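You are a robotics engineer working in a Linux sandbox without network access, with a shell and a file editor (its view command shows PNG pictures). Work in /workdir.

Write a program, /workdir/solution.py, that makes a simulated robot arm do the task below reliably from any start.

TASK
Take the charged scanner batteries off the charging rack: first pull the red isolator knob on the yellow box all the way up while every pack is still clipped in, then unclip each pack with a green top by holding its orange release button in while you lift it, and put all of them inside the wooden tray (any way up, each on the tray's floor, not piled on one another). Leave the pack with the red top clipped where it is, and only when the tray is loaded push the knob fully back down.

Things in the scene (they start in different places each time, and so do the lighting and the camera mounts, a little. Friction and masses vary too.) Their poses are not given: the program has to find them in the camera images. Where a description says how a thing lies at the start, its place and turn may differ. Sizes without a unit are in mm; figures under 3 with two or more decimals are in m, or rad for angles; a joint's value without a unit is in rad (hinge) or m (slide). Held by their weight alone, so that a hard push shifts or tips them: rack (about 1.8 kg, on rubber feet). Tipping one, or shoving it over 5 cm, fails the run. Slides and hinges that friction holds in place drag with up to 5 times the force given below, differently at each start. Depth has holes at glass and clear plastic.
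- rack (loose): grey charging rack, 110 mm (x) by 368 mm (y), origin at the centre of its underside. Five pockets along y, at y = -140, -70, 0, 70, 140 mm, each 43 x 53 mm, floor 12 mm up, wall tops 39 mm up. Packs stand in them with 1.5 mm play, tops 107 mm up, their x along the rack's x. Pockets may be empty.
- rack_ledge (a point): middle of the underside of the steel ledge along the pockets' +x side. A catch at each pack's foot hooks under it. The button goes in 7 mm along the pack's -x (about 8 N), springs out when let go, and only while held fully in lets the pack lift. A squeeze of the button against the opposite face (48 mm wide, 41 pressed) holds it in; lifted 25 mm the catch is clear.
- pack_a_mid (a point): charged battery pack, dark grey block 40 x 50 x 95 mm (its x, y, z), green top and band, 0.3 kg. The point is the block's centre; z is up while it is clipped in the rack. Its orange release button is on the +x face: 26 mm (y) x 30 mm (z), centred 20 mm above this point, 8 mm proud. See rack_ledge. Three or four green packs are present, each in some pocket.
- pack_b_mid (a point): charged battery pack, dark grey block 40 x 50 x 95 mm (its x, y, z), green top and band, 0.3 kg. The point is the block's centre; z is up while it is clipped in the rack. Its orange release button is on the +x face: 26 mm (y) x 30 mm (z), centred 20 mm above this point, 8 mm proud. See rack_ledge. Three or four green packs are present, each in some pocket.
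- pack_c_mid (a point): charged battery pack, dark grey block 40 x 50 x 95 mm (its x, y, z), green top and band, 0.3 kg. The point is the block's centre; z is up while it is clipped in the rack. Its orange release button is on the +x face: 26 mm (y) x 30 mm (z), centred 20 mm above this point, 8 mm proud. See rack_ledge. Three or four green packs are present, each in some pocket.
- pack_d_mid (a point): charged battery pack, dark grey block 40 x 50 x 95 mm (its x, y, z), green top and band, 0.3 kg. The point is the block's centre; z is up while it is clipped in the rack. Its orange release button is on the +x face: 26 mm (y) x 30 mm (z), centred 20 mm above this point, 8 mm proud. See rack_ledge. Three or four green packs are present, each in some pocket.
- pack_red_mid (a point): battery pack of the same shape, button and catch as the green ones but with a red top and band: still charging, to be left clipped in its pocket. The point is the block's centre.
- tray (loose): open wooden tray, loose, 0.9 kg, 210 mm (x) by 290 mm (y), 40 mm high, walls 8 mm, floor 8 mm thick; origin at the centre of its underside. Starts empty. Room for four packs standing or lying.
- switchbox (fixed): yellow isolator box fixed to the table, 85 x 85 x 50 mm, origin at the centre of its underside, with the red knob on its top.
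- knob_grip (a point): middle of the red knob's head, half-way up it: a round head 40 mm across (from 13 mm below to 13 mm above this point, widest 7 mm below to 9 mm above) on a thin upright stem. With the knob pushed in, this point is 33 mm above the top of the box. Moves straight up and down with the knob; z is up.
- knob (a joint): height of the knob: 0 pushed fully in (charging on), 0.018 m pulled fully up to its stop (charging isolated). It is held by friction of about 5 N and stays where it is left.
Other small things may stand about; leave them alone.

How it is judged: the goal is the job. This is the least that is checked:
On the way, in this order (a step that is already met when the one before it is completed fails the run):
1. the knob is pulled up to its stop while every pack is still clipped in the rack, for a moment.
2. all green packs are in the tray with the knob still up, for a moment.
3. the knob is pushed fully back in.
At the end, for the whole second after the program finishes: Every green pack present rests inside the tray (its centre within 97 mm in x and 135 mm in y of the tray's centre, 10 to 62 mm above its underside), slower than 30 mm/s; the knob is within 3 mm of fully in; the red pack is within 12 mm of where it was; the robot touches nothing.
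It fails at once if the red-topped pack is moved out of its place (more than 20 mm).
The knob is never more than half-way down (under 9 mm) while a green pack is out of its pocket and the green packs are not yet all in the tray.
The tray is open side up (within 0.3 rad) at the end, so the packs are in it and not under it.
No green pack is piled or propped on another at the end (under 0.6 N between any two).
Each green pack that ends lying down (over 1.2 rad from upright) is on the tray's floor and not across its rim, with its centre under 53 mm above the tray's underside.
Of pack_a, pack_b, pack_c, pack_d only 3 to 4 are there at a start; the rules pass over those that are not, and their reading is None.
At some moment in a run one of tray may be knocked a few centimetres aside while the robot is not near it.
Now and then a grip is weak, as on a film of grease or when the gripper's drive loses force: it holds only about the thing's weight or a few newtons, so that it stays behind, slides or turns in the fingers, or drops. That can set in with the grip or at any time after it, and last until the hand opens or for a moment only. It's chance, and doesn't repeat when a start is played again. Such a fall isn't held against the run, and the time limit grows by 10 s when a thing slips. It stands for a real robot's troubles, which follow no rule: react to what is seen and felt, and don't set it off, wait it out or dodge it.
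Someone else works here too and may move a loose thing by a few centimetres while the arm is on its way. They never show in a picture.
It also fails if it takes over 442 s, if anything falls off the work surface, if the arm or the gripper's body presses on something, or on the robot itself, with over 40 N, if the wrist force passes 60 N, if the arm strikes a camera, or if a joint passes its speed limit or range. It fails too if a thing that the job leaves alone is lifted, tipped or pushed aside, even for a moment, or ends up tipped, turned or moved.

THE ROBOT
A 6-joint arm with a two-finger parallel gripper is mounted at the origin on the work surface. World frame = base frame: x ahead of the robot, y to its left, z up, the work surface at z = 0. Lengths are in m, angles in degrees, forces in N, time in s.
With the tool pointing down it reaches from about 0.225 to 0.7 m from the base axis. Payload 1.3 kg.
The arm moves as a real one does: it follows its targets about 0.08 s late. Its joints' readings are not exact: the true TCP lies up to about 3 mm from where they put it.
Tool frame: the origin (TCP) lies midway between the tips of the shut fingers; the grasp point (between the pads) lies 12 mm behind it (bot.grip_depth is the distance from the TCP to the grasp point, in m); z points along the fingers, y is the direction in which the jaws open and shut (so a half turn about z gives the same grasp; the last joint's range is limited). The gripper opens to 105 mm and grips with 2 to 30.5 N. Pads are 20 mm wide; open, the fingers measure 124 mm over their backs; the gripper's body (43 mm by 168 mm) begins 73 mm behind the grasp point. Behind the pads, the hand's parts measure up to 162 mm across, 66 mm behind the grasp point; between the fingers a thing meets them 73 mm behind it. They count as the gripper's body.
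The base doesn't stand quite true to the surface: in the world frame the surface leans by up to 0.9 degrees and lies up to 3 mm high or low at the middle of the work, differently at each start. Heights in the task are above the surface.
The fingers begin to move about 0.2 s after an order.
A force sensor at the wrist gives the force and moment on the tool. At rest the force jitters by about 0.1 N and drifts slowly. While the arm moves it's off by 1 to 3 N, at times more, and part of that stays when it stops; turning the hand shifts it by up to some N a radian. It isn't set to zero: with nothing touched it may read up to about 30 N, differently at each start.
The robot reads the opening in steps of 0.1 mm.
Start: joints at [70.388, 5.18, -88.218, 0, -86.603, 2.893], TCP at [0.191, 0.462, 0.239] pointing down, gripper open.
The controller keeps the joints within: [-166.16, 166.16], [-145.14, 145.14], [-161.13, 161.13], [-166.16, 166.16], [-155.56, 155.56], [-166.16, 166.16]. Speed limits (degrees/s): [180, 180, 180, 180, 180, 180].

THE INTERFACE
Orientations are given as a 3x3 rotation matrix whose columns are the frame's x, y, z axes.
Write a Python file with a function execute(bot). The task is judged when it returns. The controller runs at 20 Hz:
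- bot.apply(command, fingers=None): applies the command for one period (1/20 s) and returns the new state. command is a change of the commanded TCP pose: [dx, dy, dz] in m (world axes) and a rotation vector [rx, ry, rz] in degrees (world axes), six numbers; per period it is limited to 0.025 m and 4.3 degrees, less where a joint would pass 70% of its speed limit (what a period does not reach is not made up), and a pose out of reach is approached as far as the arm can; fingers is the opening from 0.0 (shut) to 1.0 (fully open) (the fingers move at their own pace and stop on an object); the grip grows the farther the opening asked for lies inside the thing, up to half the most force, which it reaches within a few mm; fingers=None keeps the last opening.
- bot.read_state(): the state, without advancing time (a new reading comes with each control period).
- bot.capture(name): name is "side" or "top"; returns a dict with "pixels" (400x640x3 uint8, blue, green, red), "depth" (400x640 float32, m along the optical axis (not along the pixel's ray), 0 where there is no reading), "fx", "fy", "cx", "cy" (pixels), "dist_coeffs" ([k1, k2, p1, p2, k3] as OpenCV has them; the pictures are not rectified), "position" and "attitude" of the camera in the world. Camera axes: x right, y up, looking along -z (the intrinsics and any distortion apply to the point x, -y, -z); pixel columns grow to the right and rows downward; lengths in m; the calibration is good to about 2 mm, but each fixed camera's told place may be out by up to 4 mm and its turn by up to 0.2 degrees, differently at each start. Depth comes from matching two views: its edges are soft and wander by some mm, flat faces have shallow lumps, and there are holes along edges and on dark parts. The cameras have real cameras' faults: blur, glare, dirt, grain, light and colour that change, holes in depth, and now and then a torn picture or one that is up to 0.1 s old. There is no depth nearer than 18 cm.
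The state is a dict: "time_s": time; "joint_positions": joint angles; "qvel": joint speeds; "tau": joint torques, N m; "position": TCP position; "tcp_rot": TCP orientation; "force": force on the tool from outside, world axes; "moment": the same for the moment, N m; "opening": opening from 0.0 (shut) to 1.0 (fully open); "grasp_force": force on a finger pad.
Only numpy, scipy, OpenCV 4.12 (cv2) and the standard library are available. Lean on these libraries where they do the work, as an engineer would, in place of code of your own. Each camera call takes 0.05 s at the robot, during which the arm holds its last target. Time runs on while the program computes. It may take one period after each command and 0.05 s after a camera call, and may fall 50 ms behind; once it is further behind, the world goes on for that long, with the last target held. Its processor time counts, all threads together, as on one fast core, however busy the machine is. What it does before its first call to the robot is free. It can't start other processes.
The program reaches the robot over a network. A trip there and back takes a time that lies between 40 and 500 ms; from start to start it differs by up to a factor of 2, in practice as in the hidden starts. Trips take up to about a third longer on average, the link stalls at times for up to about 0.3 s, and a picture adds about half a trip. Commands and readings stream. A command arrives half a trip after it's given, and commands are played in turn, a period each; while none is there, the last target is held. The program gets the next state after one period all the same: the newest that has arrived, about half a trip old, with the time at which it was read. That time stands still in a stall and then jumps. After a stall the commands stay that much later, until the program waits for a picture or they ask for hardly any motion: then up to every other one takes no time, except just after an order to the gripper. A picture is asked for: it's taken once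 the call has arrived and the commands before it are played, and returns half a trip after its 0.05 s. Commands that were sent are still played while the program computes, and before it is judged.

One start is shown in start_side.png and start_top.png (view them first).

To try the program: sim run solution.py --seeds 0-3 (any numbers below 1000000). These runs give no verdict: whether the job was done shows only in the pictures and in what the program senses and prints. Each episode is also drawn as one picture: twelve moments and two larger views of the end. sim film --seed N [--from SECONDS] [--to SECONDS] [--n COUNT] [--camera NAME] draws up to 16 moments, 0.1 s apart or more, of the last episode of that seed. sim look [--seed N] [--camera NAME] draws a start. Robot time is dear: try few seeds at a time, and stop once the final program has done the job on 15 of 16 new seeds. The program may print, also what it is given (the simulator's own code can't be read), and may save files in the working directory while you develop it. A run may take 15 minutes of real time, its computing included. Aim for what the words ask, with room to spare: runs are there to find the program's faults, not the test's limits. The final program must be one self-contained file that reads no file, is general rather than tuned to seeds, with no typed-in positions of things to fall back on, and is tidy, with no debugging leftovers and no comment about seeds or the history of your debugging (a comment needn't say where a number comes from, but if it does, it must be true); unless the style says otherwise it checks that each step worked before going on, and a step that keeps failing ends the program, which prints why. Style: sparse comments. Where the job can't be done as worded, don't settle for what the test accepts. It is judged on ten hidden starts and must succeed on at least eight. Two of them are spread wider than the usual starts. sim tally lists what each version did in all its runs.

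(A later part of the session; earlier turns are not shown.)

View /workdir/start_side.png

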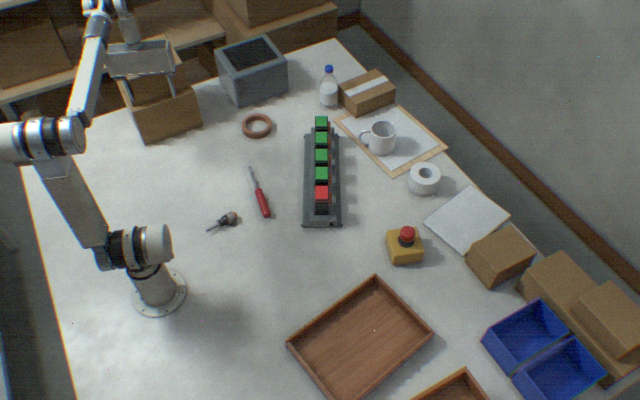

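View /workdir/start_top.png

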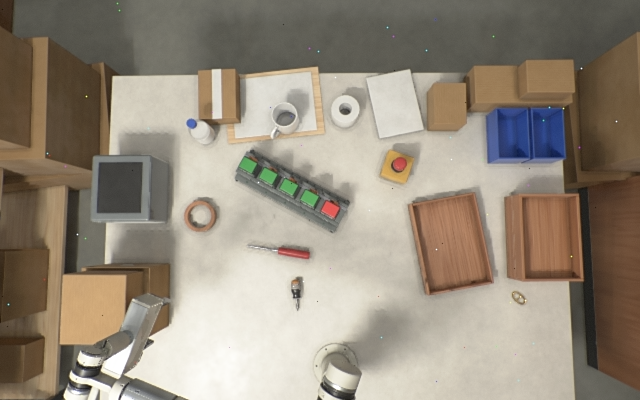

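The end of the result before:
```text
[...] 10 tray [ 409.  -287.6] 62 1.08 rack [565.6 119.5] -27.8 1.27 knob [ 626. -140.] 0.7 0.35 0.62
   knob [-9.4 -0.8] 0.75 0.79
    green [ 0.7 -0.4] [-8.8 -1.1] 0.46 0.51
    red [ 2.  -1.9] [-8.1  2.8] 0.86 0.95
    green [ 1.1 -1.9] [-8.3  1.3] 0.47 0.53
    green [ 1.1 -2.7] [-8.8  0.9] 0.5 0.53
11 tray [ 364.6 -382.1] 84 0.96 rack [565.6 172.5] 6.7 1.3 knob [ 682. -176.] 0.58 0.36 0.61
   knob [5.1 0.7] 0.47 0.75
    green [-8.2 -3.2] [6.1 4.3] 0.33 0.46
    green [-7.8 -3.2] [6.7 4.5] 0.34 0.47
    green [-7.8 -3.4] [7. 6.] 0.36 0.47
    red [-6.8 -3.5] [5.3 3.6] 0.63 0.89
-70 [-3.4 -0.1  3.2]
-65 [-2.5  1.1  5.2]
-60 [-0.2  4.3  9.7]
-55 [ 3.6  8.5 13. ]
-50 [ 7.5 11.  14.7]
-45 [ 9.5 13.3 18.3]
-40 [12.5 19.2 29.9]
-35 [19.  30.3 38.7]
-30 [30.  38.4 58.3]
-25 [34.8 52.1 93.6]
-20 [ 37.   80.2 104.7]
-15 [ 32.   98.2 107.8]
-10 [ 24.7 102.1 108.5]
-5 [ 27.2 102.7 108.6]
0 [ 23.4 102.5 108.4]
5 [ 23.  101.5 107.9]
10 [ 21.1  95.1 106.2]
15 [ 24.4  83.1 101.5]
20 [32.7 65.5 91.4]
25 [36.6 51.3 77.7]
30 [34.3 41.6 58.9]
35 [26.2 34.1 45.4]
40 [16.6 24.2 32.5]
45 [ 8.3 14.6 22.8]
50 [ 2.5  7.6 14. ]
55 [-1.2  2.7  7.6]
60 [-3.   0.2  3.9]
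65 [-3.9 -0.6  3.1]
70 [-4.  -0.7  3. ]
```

```bash
cd /workdir; cat > e1.py <<'E'
import pickle, numpy as np
def execute(bot):
    L=[];c=np.zeros(6)
    def go(d,n,f=None):
        nonlocal c
        for i in range(n):
            s=bot.apply(np.array(d,float)/n,f); c=c+np.array(d)/n; L.append((c,f,s))
    Z=[0]*6
    go([0,0,.06,0,0,0],15); go([.25,-.46,0,0,0,-67],70); go(Z,15)
    im=[bot.capture('top'),bot.capture('side')]
    go([0,0,0,20,0,0],20);go([0,0,0,-20,0,0],20);go([0,0,0,0,-20,0],20);go([0,0,0,0,20,0],20)
    go([0,-.05,-.08,0,0,0],20);go(Z,30,0.);im+=[bot.capture('top'),bot.capture('side')];go(Z,30,1.)
    go([.34,0,0,0,0,0],100);go(Z,15);go([-.3,0,0,0,0,0],80);go(Z,15)
    pickle.dump((L,im),open('/workdir/data/e1.pkl','wb'))
E
sim run e1.py --seeds 0; cat > a1.py <<'E'
import pickle,numpy as np,cv2
from scipy.spatial.transform import Rotation as R
np.set_printoptions(precision=4,suppress=True,linewidth=200)
L,im=pickle.load(open('data/e1.pkl','rb'))
for i,(c,f,s) in enumerate(L):
    if i%10==0 or 200<i<225: print(i,s['time_s'],c[:3]+L[0][2]['position'],s['position'],s['joint_positions'].round(1),s['force'].round(1),f,round(s['opening'],3),round(s['grasp_force'],1))
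import itertools
best=[]
for sg in itertools.product((1,-1),repeat=5):
  A=[];b=[];Rs=[]
  for c,f,s in L:
    q=np.radians(s['joint_positions'])*np.r_[1,sg];M=np.eye(3);row=[]
    for a,x in zip('zyyzyz',q): M=M@R.from_euler(a,x).as_matrix();row.append(M)
    A.append(np.hstack(row));b.append(s['position']);Rs.append(M.T@s['tcp_rot'])
  A=np.vstack(A);b=np.hstack(b);x=np.linalg.lstsq(A,b,rcond=1e-6)[0]
  best.append((abs(A@x-b).max(),np.std(Rs,0).max(),sg,x.reshape(6,3),Rs[0]))
best.sort(key=lambda t:t[0]+t[1]);print(best[0],best[1])
cv2.imwrite('m.png',np.vstack([np.hstack([im[i]['pixels'],im[i+1]['pixels']]) for i in(0,2)]))
E
python3 a1.py
```

View /workdir/m.png

```text
seed 0: ran (26.88 s)
  peaks (forces smoothed over 0.04 s; joint_speed as a share of its limit): {'wrist_N': 1.09, 'joint_speed': 0.61}
seed 0 drawn, picture: /workdir/pics/film_13_0.png
1 run
0 0.0 [0.1913 0.4619 0.2422] [0.1913 0.4619 0.2382] [ 70.4   5.2 -88.2   0.  -86.6   2.9] [  3.5   6.5 -10.9] None 1.0 0.0
10 0.4167 [0.1913 0.4619 0.2822] [0.1915 0.4623 0.2528] [ 70.4   5.2 -86.4   0.  -88.4   2.9] [  2.7   6.5 -11.1] None 1.0 0.0
20 0.9167 [0.2128 0.4225 0.2982] [0.1913 0.4619 0.293 ] [ 70.4   5.1 -81.6   0.  -93.2   2.9] [  3.3   6.2 -11.9] None 1.0 0.0
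30 1.4167 [0.2485 0.3568 0.2982] [0.2218 0.4058 0.299 ] [ 64.5  -1.3 -87.5   0.  -93.8   5.1] [  3.5   6.6 -12. ] None 1.0 0.0
40 1.9167 [0.2842 0.2911 0.2982] [0.257  0.3414 0.2986] [ 56.4  -7.5 -93.4   0.  -94.1   6.5] [  5.8   6.1 -10.6] None 1.0 0.0
50 2.3917 [0.3199 0.2253 0.2982] [0.2909 0.279  0.2987] [ 47.4 -11.8 -97.1   0.  -94.6   6.7] [  5.1   5.  -11.6] None 1.0 0.0
60 2.925 [0.3556 0.1596 0.2982] [0.3289 0.2088 0.2987] [ 36.1 -14.1 -99.1   0.  -94.9   5.6] [  7.5   4.8 -11.2] None 1.0 0.0
70 3.4083 [0.3913 0.0939 0.2982] [0.3612 0.1443 0.2987] [ 25.5 -14.2 -99.2   0.  -95.    4.2] [  5.7   4.  -10.6] None 1.0 0.0
80 3.9167 [0.4271 0.0282 0.2982] [0.3967 0.0777 0.2989] [ 14.7 -11.5 -96.9   0.  -94.6   3.1] [  7.5   3.8 -12.1] None 1.0 0.0
90 4.4167 [0.4413 0.0019 0.2982] [0.4322 0.0125 0.2992] [  5.   -6.6 -92.5   0.  -94.1   2.9] [  6.3   3.3 -10.8] None 1.0 0.0
100 5.875 [0.4413 0.0019 0.2982] [0.4414 0.0019 0.2985] [  3.5  -5.  -91.1  -0.  -93.9   3. ] [  7.3   2.4 -11. ] None 1.0 0.0
110 6.3667 [0.4413 0.0019 0.2982] [0.4419 0.0032 0.2986] [  1.3  -5.  -90.9   3.7 -93.9   0.9] [  7.3   2.4 -11. ] None 1.0 0.0
120 6.8583 [0.4413 0.0019 0.2982] [0.4419 0.0027 0.2985] [ -5.   -4.3 -90.4  13.3 -94.9  -4.5] [  7.6   2.7 -10.3] None 1.0 0.0
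130 7.35 [0.4413 0.0019 0.2982] [0.4419 0.0009 0.2963] [ -7.4  -3.5 -90.2  16.8 -95.6  -6.5] [  8.    2.7 -10.2] None 1.0 0.0
140 7.8583 [0.4413 0.0019 0.2982] [0.4434 0.0015 0.2985] [ -0.9  -4.4 -90.3   6.8 -94.3  -0.9] [  8.    2.6 -10.2] None 1.0 0.0
150 8.3583 [0.4413 0.0019 0.2982] [0.4426 0.0019 0.2981] [  3.6  -7.6 -93.6  -0.2 -90.8   3.1] [  7.3   1.5 -10.6] None 1.0 0.0
160 8.8417 [0.4413 0.0019 0.2982] [0.4422 0.0017 0.2986] [   4.1  -16.1 -101.7   -0.9  -81.5    3.6] [  7.2   2.8 -10.1] None 1.0 0.0
170 9.3667 [0.4413 0.0019 0.2982] [0.4405 0.0024 0.2992] [   4.4  -19.7 -105.1   -1.3  -78.     4. ] [ 7.7  2.7 -9.7] None 1.0 0.0
180 9.85 [ 0.4413 -0.0006  0.2942] [0.4409 0.003  0.2991] [  4.  -11.3 -97.   -0.5 -87.2   3.4] [ 7.6  2.7 -9.9] None 1.0 0.0
190 10.3667 [ 0.4413 -0.0256  0.2542] [ 0.4422 -0.0058  0.2876] [  2.5  -5.2 -92.6  -0.  -92.3   2. ] [  7.6   1.9 -11.4] None 1.0 0.0
200 10.85 [ 0.4413 -0.0481  0.2182] [ 0.4414 -0.0307  0.2467] [ -0.7  -5.  -97.4  -0.  -87.6  -1.2] [  7.    2.  -11.5] 0.0 1.0 0.0
201 10.9 [ 0.4413 -0.0481  0.2182] [ 0.4414 -0.0332  0.2427] [ -1.   -4.9 -97.8  -0.  -87.1  -1.5] [  8.2   2.2 -11.2] 0.0 1.0 0.0
202 10.95 [ 0.4413 -0.0481  0.2182] [ 0.4414 -0.0357  0.2386] [ -1.4  -4.8 -98.2  -0.  -86.6  -1.8] [  8.4   2.1 -11.1] 0.0 1.0 0.0
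203 11.0167 [ 0.4413 -0.0481  0.2182] [ 0.4414 -0.039   0.2332] [ -1.8  -4.7 -98.8  -0.  -85.9  -2.3] [  7.8   2.2 -10.6] 0.0 1.0 0.0
204 11.075 [ 0.4413 -0.0481  0.2182] [ 0.4414 -0.0419  0.2285] [ -2.2  -4.6 -99.3  -0.  -85.3  -2.7] [  7.3   2.8 -11.8] 0.0 1.0 0.0
205 11.125 [ 0.4413 -0.0481  0.2182] [ 0.4414 -0.0444  0.2245] [ -2.5  -4.5 -99.6  -0.  -84.8  -3. ] [  6.9   2.3 -10.7] 0.0 1.0 0.0
206 11.1667 [ 0.4413 -0.0481  0.2182] [ 0.4413 -0.0464  0.2212] [  -2.7   -4.4 -100.    -0.   -84.5   -3.2] [  6.5   2.8 -11.8] 0.0 1.0 0.0
207 11.2 [ 0.4413 -0.0481  0.2182] [ 0.4409 -0.0474  0.2192] [  -2.9   -4.3 -100.1   -0.   -84.3   -3.3] [  6.7   3.  -12.1] 0.0 1.0 0.0
208 11.2417 [ 0.4413 -0.0481  0.2182] [ 0.4408 -0.0481  0.218 ] [  -3.    -4.3 -100.2   -0.   -84.2   -3.4] [  7.2   2.6 -11.6] 0.0 1.0 0.0
209 11.3167 [ 0.4413 -0.0481  0.2182] [ 0.4411 -0.0483  0.2179] [  -3.    -4.3 -100.3   -0.   -84.1   -3.4] [  7.1   2.5 -11. ] 0.0 1.0 0.0
210 11.3667 [ 0.4413 -0.0481  0.2182] [ 0.4411 -0.0483  0.2179] [  -3.    -4.3 -100.3   -0.   -84.1   -3.5] [  7.    2.5 -10.9] 0.0 0.965 0.0
211 11.4167 [ 0.4413 -0.0481  0.2182] [ 0.4411 -0.0483  0.2179] [  -3.    -4.3 -100.3   -0.   -84.1   -3.5] [  7.1   2.4 -11.1] 0.0 0.882 0.0
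212 11.4667 [ 0.4413 -0.0481  0.2182] [ 0.4411 -0.0483  0.2179] [  -3.    -4.3 -100.3   -0.   -84.1   -3.5] [  7.1   2.6 -11.3] 0.0 0.782 0.0
213 11.5167 [ 0.4413 -0.0481  0.2182] [ 0.4411 -0.0483  0.2179] [  -3.    -4.3 -100.3   -0.   -84.1   -3.5] [  7.2   2.7 -11. ] 0.0 0.677 0.0
214 11.5667 [ 0.4413 -0.0481  0.2182] [ 0.4411 -0.0483  0.2179] [  -3.    -4.3 -100.3   -0.   -84.1   -3.5] [  7.2   2.8 -11.1] 0.0 0.57 0.0
215 11.625 [ 0.4413 -0.0481  0.2182] [ 0.4411 -0.0483  0.2179] [  -3.    -4.3 -100.3   -0.   -84.1   -3.5] [  7.1   2.7 -11. ] 0.0 0.443 0.0
216 11.675 [ 0.4413 -0.0481  0.2182] [ 0.4411 -0.0483  0.2179] [  -3.    -4.3 -100.3   -0.   -84.1   -3.5] [  7.2   2.4 -11. ] 0.0 0.335 0.0
217 11.725 [ 0.4413 -0.0481  0.2182] [ 0.4411 -0.0483  0.2179] [  -3.    -4.3 -100.3   -0.   -84.1   -3.5] [  7.3   2.6 -10.9] 0.0 0.226 0.0
218 11.7667 [ 0.4413 -0.0481  0.2182] [ 0.4411 -0.0483  0.2179] [  -3.    -4.3 -100.3   -0.   -84.1   -3.5] [  7.3   2.6 -11.1] 0.0 0.136 0.0
219 11.8083 [ 0.4413 -0.0481  0.2182] [ 0.4411 -0.0483  0.2179] [  -3.    -4.3 -100.3   -0.   -84.1   -3.5] [  7.3   2.7 -11.1] 0.0 0.059 0.0
220 11.875 [ 0.4413 -0.0481  0.2182] [ 0.4411 -0.0483  0.2179] [  -3.    -4.3 -100.3   -0.   -84.1   -3.5] [  7.3   2.6 -11.1] 0.0 0.014 0.0
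221 11.9 [ 0.4413 -0.0481  0.2182] [ 0.4411 -0.0483  0.2179] [  -3.    -4.3 -100.3   -0.   -84.1   -3.5] [  7.5   2.6 -11.2] 0.0 0.009 0.0
222 11.9417 [ 0.4413 -0.0481  0.2182] [ 0.4411 -0.0483  0.2179] [  -3.    -4.3 -100.3   -0.   -84.1   -3.5] [  7.4   2.9 -11.1] 0.0 0.004 0.0
223 11.9917 [ 0.4413 -0.0481  0.2182] [ 0.4411 -0.0483  0.2179] [  -3.    -4.3 -100.3   -0.   -84.1   -3.5] [  7.5   2.8 -11. ] 0.0 0.004 0.0
224 12.0667 [ 0.4413 -0.0481  0.2182] [ 0.4411 -0.0483  0.2179] [  -3.    -4.3 -100.3   -0.   -84.1   -3.5] [  7.6   2.5 -11.1] 0.0 0.004 0.0
230 13.3417 [ 0.4413 -0.0481  0.2182] [ 0.4411 -0.0483  0.2179] [  -3.    -4.3 -100.3   -0.   -84.1   -3.5] [  7.4   2.8 -11.1] 1.0 0.004 0.0
240 13.8583 [ 0.4413 -0.0481  0.2182] [ 0.4411 -0.0482  0.2179] [  -3.    -4.3 -100.3    0.   -84.1   -3.5] [  7.2   2.6 -11.1] 1.0 0.093 0.0
250 14.35 [ 0.4413 -0.0481  0.2182] [ 0.4411 -0.0482  0.2179] [  -3.    -4.3 -100.3    0.   -84.1   -3.5] [  7.3   2.6 -10.9] 1.0 0.99 0.0
260 14.85 [ 0.4447 -0.0481  0.2182] [ 0.4411 -0.0482  0.2179] [  -3.    -4.3 -100.3    0.   -84.1   -3.5] [  7.3   2.5 -11. ] None 1.0 0.0
270 15.3417 [ 0.4787 -0.0481  0.2182] [ 0.452  -0.0483  0.2197] [ -2.9  -2.6 -98.4   0.  -84.   -3.5] [  6.8   2.5 -11.7] None 1.0 0.0
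280 15.8167 [ 0.5127 -0.0481  0.2182] [ 0.4848 -0.0481  0.2185] [ -2.7   3.2 -92.8   0.  -84.   -3.2] [  7.5   2.6 -10.9] None 1.0 0.0
290 16.3667 [ 0.5467 -0.0481  0.2182] [ 0.522  -0.048   0.2185] [ -2.5   9.7 -85.8   0.  -84.6  -3. ] [  7.3   1.6 -11.1] None 1.0 0.0
300 16.8667 [ 0.5807 -0.0481  0.2182] [ 0.5554 -0.048   0.2185] [ -2.4  15.5 -79.    0.  -85.5  -2.8] [  7.9   2.3 -10.8] None 1.0 0.0
310 17.3667 [ 0.6147 -0.0481  0.2182] [ 0.5894 -0.048   0.2185] [ -2.2  21.6 -71.6   0.  -86.8  -2.7] [  7.4   2.4 -11.4] None 1.0 0.0
320 17.8333 [ 0.6487 -0.0481  0.2182] [ 0.6211 -0.048   0.2185] [ -2.1  27.6 -63.9   0.  -88.5  -2.6] [  7.5   3.  -10.9] None 1.0 0.0
330 18.3583 [ 0.6827 -0.0481  0.2182] [ 0.6568 -0.048   0.2185] [ -2.   34.8 -54.    0.  -91.2  -2.5] [ 7.3  2.5 -9.9] None 1.0 0.0
340 18.85 [ 0.7167 -0.0481  0.2182] [ 0.6902 -0.048   0.2185] [ -1.9  42.6 -42.9   0.  -94.6  -2.4] [  7.2   3.1 -11.3] None 1.0 0.0
350 19.3667 [ 0.7507 -0.0481  0.2182] [ 0.7252 -0.048   0.2187] [  -1.8   53.2  -26.7    0.  -100.1   -2.3] [  7.2   2.3 -11.9] None 1.0 0.0
360 19.8583 [ 0.7813 -0.0481  0.2182] [ 0.7508 -0.0476  0.2136] [  -1.7   69.9    0.1    0.  -109.9   -2.2] [  7.2   2.3 -11.6] None 1.0 0.0
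370 20.3333 [ 0.7813 -0.0481  0.2182] [ 0.7565 -0.0465  0.2106] [  -1.6   70.2    0.1   -0.  -108.7   -2.1] [  7.5   2.5 -10.9] None 1.0 0.0
380 20.8583 [ 0.7588 -0.0481  0.2182] [ 0.7565 -0.0465  0.2098] [  -1.6   70.2    0.    -0.  -108.7   -2.1] [  7.6   2.4 -10.7] None 1.0 0.0
390 21.3417 [ 0.7213 -0.0481  0.2182] [ 0.7289 -0.0458  0.2034] [ -1.6  52.6 -29.5  -0.  -97.3  -2.1] [  7.9   2.4 -10.6] None 1.0 0.0
400 21.85 [ 0.6838 -0.0481  0.2182] [ 0.6909 -0.0447  0.2037] [ -1.6  41.8 -45.9  -0.  -91.8  -2.1] [ 8.7  2.5 -9.9] None 1.0 0.0
410 22.35 [ 0.6463 -0.0481  0.2182] [ 0.6534 -0.0441  0.2041] [ -1.6  33.4 -57.7  -0.  -88.3  -2.2] [  7.3   3.5 -11.1] None 1.0 0.0
420 22.8667 [ 0.6088 -0.0481  0.2182] [ 0.6235 -0.0459  0.2081] [ -1.9  27.2 -65.7  -0.  -86.2  -2.4] [  8.4   3.7 -11.1] None 1.0 0.0
430 23.3333 [ 0.5713 -0.0481  0.2182] [ 0.5884 -0.0461  0.2084] [ -2.   20.7 -74.   -0.  -84.4  -2.5] [  7.6   3.  -10.7] None 1.0 0.0
440 23.8583 [ 0.5338 -0.0481  0.2182] [ 0.5488 -0.0467  0.2099] [ -2.2  13.5 -82.4  -0.  -83.   -2.7] [  8.    2.9 -10.8] None 1.0 0.0
450 24.3583 [ 0.4963 -0.0481  0.2182] [ 0.5113 -0.0466  0.2099] [ -2.4   7.  -89.8  -0.  -82.1  -2.9] [  6.9   2.7 -10.6] None 1.0 0.0
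460 24.8167 [ 0.4813 -0.0481  0.2182] [ 0.4806 -0.0466  0.2099] [ -2.5   1.7 -95.3  -0.  -81.9  -3. ] [  7.1   2.4 -11.6] None 1.0 0.0
(np.float64(2.9976021664879227e-15), np.float64(2.5564383259262287e-16), (1, -1, 1, -1, 1), array([[ 0.    ,  0.0033,  0.2234],
       [-0.    ,  0.0033,  0.3287],
       [-0.    ,  0.0033,  0.2353],
       [-0.    , -0.0176,  0.2353],
       [ 0.    , -0.0176,  0.1422],
       [ 0.    ,  0.    ,  0.1422]]), array([[-1., -0., -0.],
       [-0., -1.,  0.],
       [-0.,  0.,  1.]])) (np.float64(0.006726919245358232), np.float64(0.10825957053150659), (1, -1, -1, -1, 1), array([[-0.0055,  0.0051,  0.2235],
       [-0.0004,  0.0051,  0.3285],
       [ 0.5659,  0.0051,  0.2345],
       [-0.566 , -0.0203,  0.2345],
       [-0.0081, -0.0203,  0.1423],
       [ 0.0007,  0.    ,  0.1423]]), array([[-1.    ,  0.    ,  0.    ],
       [-0.    , -1.    ,  0.0002],
       [ 0.    ,  0.0002,  1.    ]]))
```

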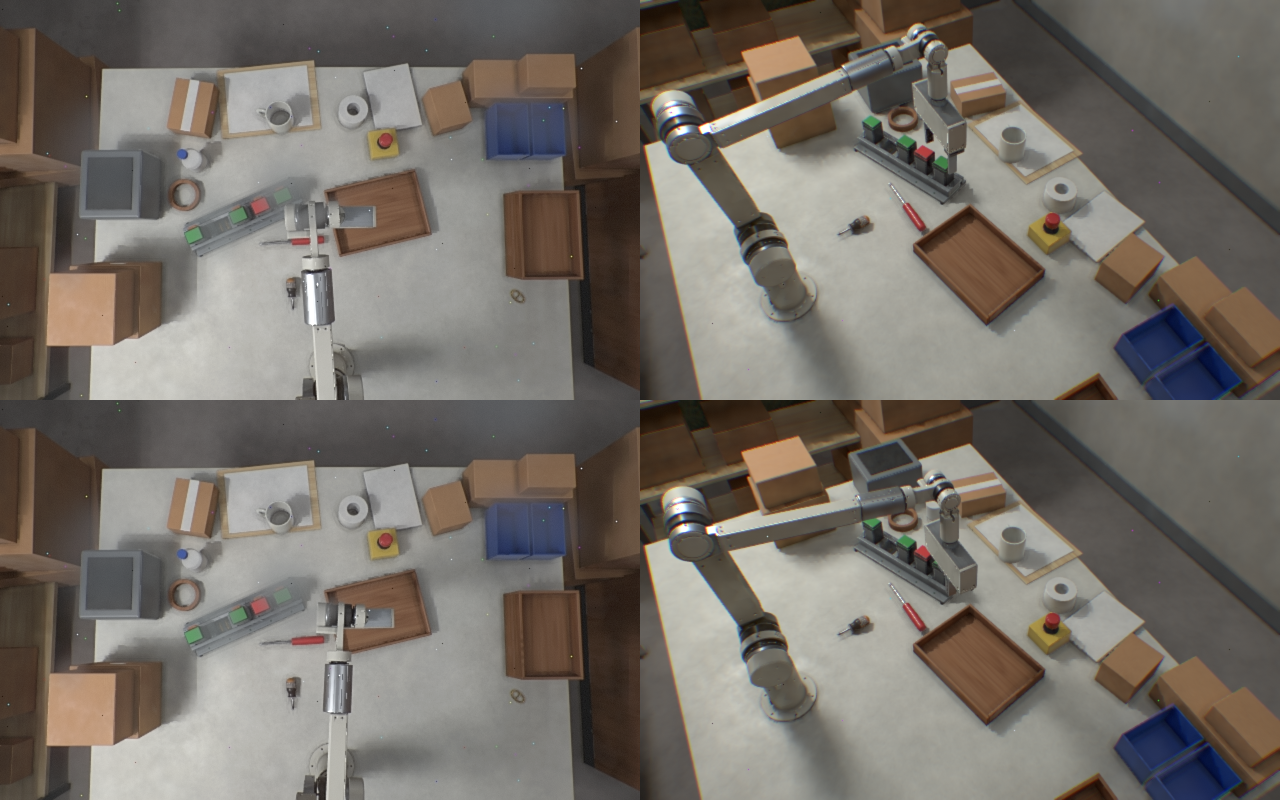

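```bash
cd /workdir; cat > e2_tail.py <<'E'
import pickle
def execute(bot):
    np.set_printoptions(precision=1,suppress=True,linewidth=200)
    S={c:[bot.capture(c) for _ in range(3)] for c in('top','side')}
    V=[View(Camera(S[c][0]),S[c]) for c in S]
    tab=np.mean([v.camera.table for v in V],0)
    k,_=find_knob(V); ks=[v.patch('red',k,.084,.035)[0] for v in V];k=np.mean(ks,0); rk,_=find_rack(V)
    print('knob',np.array(ks)*1e3)
    s=bot.read_state(); cur=np.r_[s['position'],np.arctan2(s['tcp_rot'][1,1],s['tcp_rot'][0,1])]; f0=np.zeros(3)
    def go(p,n,f=None,w=12):
        nonlocal cur,s
        d=(np.array(p)-cur)/n;cur=np.array(p)
        for i in range(n): s=bot.apply([*d[:3],0,0,np.degrees(d[3])],f if f is None else f/.105)
        for i in range(w): s=bot.apply([0]*6)
    def pr(t): print(t,cur[:3]*1e3,(s['position']-cur[:3])*1e3,s['force']-f0,round(s['opening']*105,1),round(s['grasp_force'],1))
    def rel(d,f=None,n=3): go(cur+np.r_[d,0]*1e-3,n,f);pr(str(d)+str(f))
    Z=lambda xy,h:np.r_[xy,h+tab@np.r_[xy,1]]
    go(cur+[0,0,.03,0],8,w=0)
    go(np.r_[Z(k*.85,.27),-np.pi/2],80,w=0);go(np.r_[Z(k,.14),-np.pi/2],30,.075,w=0);go(np.r_[Z(k,.070),-np.pi/2],30);f0=s['force'].copy();pr('at')
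    for w in(.056,.052,.048,.044,.040,.036,.03,0):rel([0,0,0],w)
    for d in(1,1,-1,-1,-1,-1,1,1):rel([0,d,0])
    for i in range(14):
        rel([0,0,2])
        if (s['force']-f0)[2]<-35:break
    rel([0,0,0],.07);rel([0,0,80],n=25)
    for y in POCKETS:
        a=[v.patch('green',rk.world((0,y)),.105,.04) for v in V]
        if a[0] and a[1]:break
    p=(a[0][0]+a[1][0])/2;print('pack',a[0][0]*1e3,a[1][0]*1e3,np.degrees(rk.yaw))
    go(np.r_[Z(p,.15),rk.yaw],70);go(np.r_[Z(p,.068),rk.yaw],35);f0=s['force'].copy();pr('at')
    for w in(.06,.056,.052,.048,.044,.040,.036,.03,0):rel([0,0,0],w)
    for d in(1,1,-1,-1,-1,-1,1,1):rel([*(d*rk.axes[0]).round(2).tolist(),0])
    for i in range(12):
        rel([0,0,2 if i<5 else 6])
        if (s['force']-f0)[2]<-15:break
E
cat p_see.py e2_tail.py > e2.py; sim run e2.py --seeds 0-1
```

```text
seed 0: ran (66.74 s, 1.14 s of it while the program computed)
  peaks (forces smoothed over 0.04 s; joint_speed as a share of its limit): {'wrist_N': 24.29, 'joint_speed': 0.17}; upsets: ['tray knocked at 51.6 s']
  printed:
    knob [[ 687.9 -162.5]
     [ 681.2 -166.2]]
    at [ 684.5 -164.3   73.8] [-0.2 -0.  -0.2] [0. 0. 0.] 75.0 0.0
    [0, 0, 0]0.056 [ 684.5 -164.3   73.8] [-0.2 -0.  -0.2] [ 0.   0.1 -0.4] 56.2 0.0
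    [0, 0, 0]0.052 [ 684.5 -164.3   73.8] [-0.2 -0.  -0.2] [ 0.2 -0.1 -0.4] 52.1 0.0
    [0, 0, 0]0.048 [ 684.5 -164.3   73.8] [-0.2 -0.  -0.2] [-0.1  0.1 -0.3] 48.0 0.0
    [0, 0, 0]0.044 [ 684.5 -164.3   73.8] [-0.2 -0.  -0.2] [-0.   0.1 -0.3] 44.1 0.0
    [0, 0, 0]0.04 [ 684.5 -164.3   73.8] [-0.1  1.1 -0.3] [-2.9  4.9  1.7] 40.1 2.5
    [0, 0, 0]0.036 [ 684.5 -164.3   73.8] [-0.1  1.3 -0.3] [-3.   4.7  1.9] 39.5 15.3
    [0, 0, 0]0.03 [ 684.5 -164.3   73.8] [-0.1  1.3 -0.3] [-3.   4.8  2.1] 39.5 15.3
    [0, 0, 0]0 [ 684.5 -164.3   73.8] [-0.1  1.3 -0.3] [-3.1  4.8  1.9] 39.5 15.3
    [0, 1, 0]None [ 684.5 -163.3   73.8] [-0.1  0.3 -0.3] [-3.3  3.7  2. ] 39.5 15.3
    [0, 1, 0]None [ 684.5 -162.3   73.8] [-0.1 -0.7 -0.3] [-2.5  1.8  0.7] 39.5 15.3
    [0, -1, 0]None [ 684.5 -163.3   73.8] [-0.1  0.4 -0.3] [-2.1  0.8 -0.2] 39.5 15.3
    [0, -1, 0]None [ 684.5 -164.3   73.8] [-0.2  1.3 -0.2] [ 1.7  1.7 -6.2] 39.5 15.3
    [0, -1, 0]None [ 684.5 -165.3   73.8] [-0.2  2.2 -0.2] [ 0.9  6.1 -7.8] 39.5 15.3
    [0, -1, 0]None [ 684.5 -166.3   73.8] [-0.2  3.2 -0.2] [ 0.1  7.5 -7.5] 39.5 15.3
    [0, 1, 0]None [ 684.5 -165.3   73.8] [-0.2  2.2 -0.2] [ 0.5  7.3 -7.4] 39.5 15.3
    [0, 1, 0]None [ 684.5 -164.3   73.8] [-0.2  1.2 -0.2] [ 0.2  7.4 -7.4] 39.5 15.3
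    [0, 0, 2]None [ 684.5 -164.3   75.8] [-0.3  1.2 -2.2] [ 3.   6.6 -9. ] 39.5 15.3
    [0, 0, 2]None [ 684.5 -164.3   77.8] [-0.3  1.2 -3.8] [  5.8   5.9 -13. ] 39.5 15.3
    [0, 0, 2]None [ 684.5 -164.3   79.8] [-0.3  1.2 -4.7] [  5.9   5.6 -12.7] 39.5 15.2
    [0, 0, 2]None [ 684.5 -164.3   81.8] [-0.4  1.2 -5.5] [  6.2   5.2 -12.8] 39.5 15.2
    [0, 0, 2]None [ 684.5 -164.3   83.8] [-0.4  1.2 -6.3] [  6.6   5.2 -12.6] 39.5 15.3
    [0, 0, 2]None [ 684.5 -164.3   85.8] [-0.4  1.2 -7.1] [  7.    5.1 -12.9] 39.5 15.3
    [0, 0, 2]None [ 684.5 -164.3   87.8] [-0.4  1.2 -7.9] [  7.    4.7 -12.7] 39.5 15.2
    [0, 0, 2]None [ 684.5 -164.3   89.8] [-0.4  1.2 -7.9] [  7.    4.6 -13.2] 39.5 15.2
    [0, 0, 2]None [ 684.5 -164.3   91.8] [-0.4  1.1 -7.9] [  7.4   4.4 -13. ] 39.5 15.3
    [0, 0, 2]None [ 684.5 -164.3   93.8] [-0.4  1.1 -7.9] [  7.2   4.3 -12.9] 39.5 15.3
    [0, 0, 2]None [ 684.5 -164.3   95.8] [-0.4  1.1 -8. ] [  7.2   3.9 -12.9] 39.5 15.3
    [0, 0, 2]None [ 684.5 -164.3   97.8] [-0.3  1.1 -8. ] [  7.1   3.7 -12.8] 39.5 15.3
    [0, 0, 2]None [ 684.5 -164.3   99.8] [-0.4  1.1 -9.2] [  9.4   3.4 -15.9] 39.5 15.2
    [0, 0, 2]None [ 684.5 -164.3  101.8] [ -0.5   1.1 -11.1] [ 12.8   2.3 -21. ] 39.5 15.2
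    [0, 0, 0]0.07 [ 684.5 -164.3  101.8] [ 1.6 -2.5  3.2] [-0.2 -0.  -0.4] 68.6 0.0
    [0, 0, 80]None [ 684.5 -164.3  181.8] [ 0.2 -0.1  1. ] [ 0.1  0.2 -0.3] 70.0 0.0
    pack [519.7 142.8] [513.6 138.3] 23.801352012939716
    at [516.7 140.5  74.7] [-0.2 -0.1 -0.2] [0. 0. 0.] 70.0 0.0
    [0, 0, 0]0.06 [516.7 140.5  74.7] [-0.2 -0.1 -0.2] [-0.1 -0.4  0.2] 60.1 0.0
    [0, 0, 0]0.056 [516.7 140.5  74.7] [-0.1 -0.1 -0.1] [ 0.6  0.  -0.1] 56.0 0.3
    [0, 0, 0]0.052 [516.7 140.5  74.7] [0.5 0.  0.1] [2.4 0.4 0.8] 52.2 1.4
    [0, 0, 0]0.048 [516.7 140.5  74.7] [0.9 0.2 0.4] [3.1 1.2 1.3] 48.1 1.8
    [0, 0, 0]0.044 [516.7 140.5  74.7] [0.6 0.1 0.3] [-0.1 -0.3  2.4] 44.2 5.4
    [0, 0, 0]0.04 [516.7 140.5  74.7] [ 0.3 -0.   0.1] [-0.6 -0.8  0.6] 40.3 14.5
    [0, 0, 0]0.036 [516.7 140.5  74.7] [ 0.3 -0.   0.1] [-0.6 -0.8  0.6] 40.3 15.2
    [0, 0, 0]0.03 [516.7 140.5  74.7] [ 0.3 -0.   0.1] [-0.5 -0.7  0.7] 40.3 15.2
    [0, 0, 0]0 [516.7 140.5  74.7] [ 0.3 -0.   0.1] [-0.3 -0.7  0.7] 40.3 15.2
    [0.91, 0.4, 0]None [517.6 140.9  74.7] [-0.6 -0.4  0.1] [-0.7 -0.6  0.2] 40.3 15.2
    [0.91, 0.4, 0]None [518.5 141.3  74.7] [ 0.  -0.3  0.1] [-0.4 -0.6 -0.8] 40.3 15.2
    [-0.91, -0.4, 0]None [517.6 140.9  74.7] [0.9 0.1 0.1] [-0.5 -0.5 -1. ] 40.3 15.2
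    [-0.91, -0.4, 0]None [516.7 140.5  74.7] [-0.1 -0.1  0.1] [ 0.6 -0.5 -1. ] 40.3 15.2
    [-0.91, -0.4, 0]None [515.8 140.1  74.7] [-0.   0.1  0.1] [ 0.8 -0.4 -2.5] 40.3 15.2
    [-0.91, -0.4, 0]None [514.9 139.7  74.7] [0.7 0.5 0.8] [ 3.4  1.1 -3.1] 40.3 15.2
    [0.91, 0.4, 0]None [515.8 140.1  74.7] [-0.2  0.1  0.8] [ 5.2  1.6 -3.5] 40.3 15.3
    [0.91, 0.4, 0]None [516.7 140.5  74.7] [-1.  -0.3  0.9] [ 2.4  0.5 -2.5] 40.3 15.2
    [0, 0, 2]None [516.7 140.5  76.7] [-0.8 -0.2 -1.1] [ 0.7  0.3 -3. ] 40.3 15.2
    [0, 0, 2]None [516.7 140.5  78.7] [-0.2 -0.1 -0.3] [-0.1 -0.5 -3. ] 40.3 15.2
    [0, 0, 2]None [516.7 140.5  80.7] [0.2 0.  0.5] [-0.1 -0.4 -2.7] 40.3 15.2
    [0, 0, 2]None [516.7 140.5  82.7] [-0.  -0.   0.2] [ 0.  -0.5 -2.7] 40.3 15.2
    [0, 0, 2]None [516.7 140.5  84.7] [0.2 0.  0.5] [ 0.3 -0.4 -3. ] 40.3 15.2
    [0, 0, 6]None [516.7 140.5  90.7] [0.2 0.  0.7] [ 0.2 -0.8 -3. ] 40.3 15.2
    [0, 0, 6]None [516.7 140.5  96.7] [ 0.1 -0.   0.4] [-0.  -0.4 -2.7] 40.3 15.2
    [0, 0, 6]None [516.7 140.5 102.7] [0.2 0.  0.6] [ 0.2 -0.4 -2.8] 40.3 15.2
    [0, 0, 6]None [516.7 140.5 108.7] [ 0.1 -0.   0.4] [ 0.  -0.4 -3.3] 40.3 15.2
    [0, 0, 6]None [516.7 140.5 114.7] [0.2 0.  0.6] [ 0.1 -0.8 -2.9] 40.3 15.2
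    [0, 0, 6]None [516.7 140.5 120.7] [ 0.1 -0.   0.5] [-0.3 -0.7 -2.3] 40.3 15.2
    [0, 0, 6]None [516.7 140.5 126.7] [0.2 0.  0.6] [ 0.1 -0.8 -2.9] 40.3 15.2
seed 1: ran (65.98 s, 1.15 s of it while the program computed)
  peaks (forces smoothed over 0.04 s; joint_speed as a share of its limit): {'wrist_N': 28.18, 'joint_speed': 0.21}; upsets: ['tray knocked at 42.6 s']
  printed:
    knob [[ 645.4 -283.4]
     [ 648.6 -293.8]]
    at [ 647.  -288.6   72.2] [0.  0.7 0.8] [0. 0. 0.] 75.0 0.0
    [0, 0, 0]0.056 [ 647.  -288.6   72.2] [0.  0.7 0.8] [-0.  -0.1  0.1] 56.1 0.0
    [0, 0, 0]0.052 [ 647.  -288.6   72.2] [0.  0.7 0.8] [-0.2 -0.3  0.2] 52.1 0.0
    [0, 0, 0]0.048 [ 647.  -288.6   72.2] [0.  0.7 0.8] [-0.1 -0.3  0.4] 48.0 0.0
    [0, 0, 0]0.044 [ 647.  -288.6   72.2] [0.  0.7 0.8] [-0.  -0.1  0.3] 44.1 0.0
    [0, 0, 0]0.04 [ 647.  -288.6   72.2] [0.  0.2 0.8] [ 0.3 -1.8 -0.4] 40.0 0.8
    [0, 0, 0]0.036 [ 647.  -288.6   72.2] [0.  0.  0.8] [ 0.8 -1.7 -0.2] 39.4 15.3
    [0, 0, 0]0.03 [ 647.  -288.6   72.2] [0.  0.  0.8] [ 0.8 -1.8 -0.3] 39.4 15.3
    [0, 0, 0]0 [ 647.  -288.6   72.2] [0.  0.  0.8] [ 0.8 -1.7 -0.3] 39.4 15.3
    [0, 1, 0]None [ 647.  -287.6   72.2] [ 0.  -1.   0.8] [ 0.4 -2.   1.1] 39.4 15.3
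    [0, 1, 0]None [ 647.  -286.6   72.2] [-0.  -1.9  0.8] [ 2.4 -7.3 -1.3] 39.4 15.2
    [0, -1, 0]None [ 647.  -287.6   72.2] [-0.  -0.9  0.8] [ 2.4 -7.3 -1.4] 39.4 15.2
    [0, -1, 0]None [ 647.  -288.6   72.2] [-0.   0.1  0.8] [ 2.2 -7.5 -1.5] 39.4 15.2
    [0, -1, 0]None [ 647.  -289.6   72.2] [0.  1.1 0.8] [ 2.1 -7.4 -1.8] 39.4 15.2
    [0, -1, 0]None [ 647.  -290.6   72.2] [-0.   2.1  0.8] [ 3.3 -6.2 -4.4] 39.4 15.2
    [0, 1, 0]None [ 647.  -289.6   72.2] [-0.   1.1  0.8] [ 3.3 -6.2 -4.4] 39.4 15.2
    [0, 1, 0]None [ 647.  -288.6   72.2] [-0.   0.1  0.8] [ 3.4 -6.1 -4.2] 39.4 15.2
    [0, 0, 2]None [ 647.  -288.6   74.2] [-0.1  0.1 -1.2] [ 5.4 -7.1 -5.4] 39.4 15.2
    [0, 0, 2]None [ 647.  -288.6   76.2] [-0.1  0.1 -3.1] [ 8.8 -8.6 -8.6] 39.4 15.2
    [0, 0, 2]None [ 647.  -288.6   78.2] [-0.2  0.1 -4.8] [ 11.3  -9.9 -12. ] 39.4 15.2
    [0, 0, 2]None [ 647.  -288.6   80.2] [-0.2  0.1 -5.6] [ 11.8 -10.  -12.5] 39.4 15.2
    [0, 0, 2]None [ 647.  -288.6   82.2] [-0.2  0.1 -6.4] [ 11.9 -10.3 -12.3] 39.4 15.2
    [0, 0, 2]None [ 647.  -288.6   84.2] [-0.2  0.1 -7.2] [ 12.2 -10.1 -12.8] 39.4 15.2
    [0, 0, 2]None [ 647.  -288.6   86.2] [-0.2  0.1 -7.6] [ 12.9 -10.1 -12.8] 39.4 15.2
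    [0, 0, 2]None [ 647.  -288.6   88.2] [-0.1  0.1 -7.6] [ 12.9  -9.7 -12.9] 39.4 15.2
    [0, 0, 2]None [ 647.  -288.6   90.2] [-0.1  0.1 -7.6] [ 12.9 -10.  -12.4] 39.4 15.2
    [0, 0, 2]None [ 647.  -288.6   92.2] [-0.1  0.1 -7.7] [ 13.2  -9.5 -12.2] 39.4 15.2
    [0, 0, 2]None [ 647.  -288.6   94.2] [-0.1  0.1 -7.7] [ 12.7  -9.6 -12.5] 39.4 15.2
    [0, 0, 2]None [ 647.  -288.6   96.2] [-0.   0.1 -7.7] [ 13.   -9.4 -12.6] 39.4 15.2
    [0, 0, 2]None [ 647.  -288.6   98.2] [-0.   0.2 -8.3] [ 13.6 -10.2 -14.2] 39.4 15.2
    [0, 0, 2]None [ 647.  -288.6  100.2] [ -0.1   0.2 -10.2] [ 16.7 -12.4 -18.5] 39.4 15.2
    [0, 0, 0]0.07 [ 647.  -288.6  100.2] [0.1 2.3 0.4] [-0.7  0.1  0.1] 69.8 0.0
    [0, 0, 80]None [ 647.  -288.6  180.2] [0.5 0.5 2.5] [-0.3  0.1  0.3] 70.0 0.0
    pack [665.1 219. ] [667.3 207. ] 28.597008463456238
    at [666.2 213.   69.6] [0.1 0.6 0.8] [0. 0. 0.] 70.0 0.0
    [0, 0, 0]0.06 [666.2 213.   69.6] [0.4 0.8 1. ] [1.9 0.4 0.5] 60.1 1.1
    [0, 0, 0]0.056 [666.2 213.   69.6] [0.6 0.9 1.2] [3.1 1.5 2.6] 56.0 1.9
    [0, 0, 0]0.052 [666.2 213.   69.6] [0.9 1.  1.6] [3.8 1.8 2.2] 52.1 2.4
    [0, 0, 0]0.048 [666.2 213.   69.6] [1.2 1.2 2.1] [4.4 1.8 3. ] 48.1 2.7
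    [0, 0, 0]0.044 [666.2 213.   69.6] [1.6 1.4 2.6] [5.  2.3 3.7] 44.1 3.0
    [0, 0, 0]0.04 [666.2 213.   69.6] [1.2 1.2 2.5] [1.4 0.2 4.6] 40.5 15.1
    [0, 0, 0]0.036 [666.2 213.   69.6] [1.2 1.2 2.5] [1.5 0.4 4.6] 40.5 15.1
    [0, 0, 0]0.03 [666.2 213.   69.6] [1.2 1.2 2.5] [1.7 0.4 4.7] 40.5 15.1
    [0, 0, 0]0 [666.2 213.   69.6] [1.2 1.2 2.5] [1.6 0.3 4.7] 40.5 15.1
    [0.88, 0.48, 0]None [667.1 213.5  69.6] [0.3 0.8 2.4] [ 0.6 -0.1  4.3] 40.5 15.1
    [0.88, 0.48, 0]None [668.  214.   69.6] [-0.2  0.4  2.3] [-1.8 -1.1  7.1] 40.5 15.0
    [-0.88, -0.48, 0]None [667.1 213.5  69.6] [0.7 0.9 2.3] [-1.6 -1.1  7.2] 40.5 15.0
    [-0.88, -0.48, 0]None [666.2 213.   69.6] [1.6 1.4 2.2] [-0.9 -0.5  9.8] 40.3 15.0
    [-0.88, -0.48, 0]None [665.3 212.5  69.6] [2.3 1.8 2.3] [0.6 0.4 8.4] 40.5 15.1
    [-0.88, -0.48, 0]None [664.4 212.1  69.6] [2.9 2.2 2.3] [2.3 0.8 7.3] 40.5 15.1
    [0.88, 0.48, 0]None [665.3 212.5  69.6] [2.  1.7 2.3] [2.2 0.9 7.2] 40.5 15.1
    [0.88, 0.48, 0]None [666.2 213.   69.6] [1.1 1.2 2.4] [3.7 1.4 3.9] 40.5 15.2
    [0, 0, 2]None [666.2 213.   71.6] [0.9 1.2 0.4] [7.1 3.2 1.4] 40.5 15.3
    [0, 0, 2]None [666.2 213.   73.6] [ 0.8  1.2 -1.5] [ 9.4  4.1 -2.3] 40.5 15.4
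    [0, 0, 2]None [666.2 213.   75.6] [ 0.4  1.2 -3.2] [10.7  5.  -4.8] 40.6 15.5
    [0, 0, 2]None [666.2 213.   77.6] [-0.   1.1 -4.5] [10.4  4.9 -5.5] 40.7 15.5
    [0, 0, 2]None [666.2 213.   79.6] [-0.3  1.1 -5.6] [10.2  5.1 -5.7] 40.8 15.5
    [0, 0, 6]None [666.2 213.   85.6] [-0.9  1.  -8.4] [10.   5.1 -5.7] 41.0 15.5
    [0, 0, 6]None [666.2 213.   91.6] [-1.4  0.8 -9.9] [ 8.7  4.4 -5.3] 41.3 15.5
    [0, 0, 6]None [666.2 213.   97.6] [ -1.8   0.6 -10.2] [ 8.   4.4 -4.9] 41.3 15.4
    [0, 0, 6]None [666.2 213.  103.6] [ -2.    0.5 -10.4] [ 7.3  3.9 -4.9] 41.4 15.4
    [0, 0, 6]None [666.2 213.  109.6] [ -2.2   0.5 -10.6] [ 7.   3.1 -4.8] 41.4 15.4
    [0, 0, 6]None [666.2 213.  115.6] [-1.4  0.5 -1.6] [ 0.  -0.2 -2.5] 41.2 14.7
    [0, 0, 6]None [666.2 213.  121.6] [0.6 1.  2. ] [-0.1 -0.6 -2.9] 41.2 14.7
seed 0 drawn, picture: /workdir/pics/film_15_0.png
seed 1 drawn, picture: /workdir/pics/film_15_1.png
2 run
```

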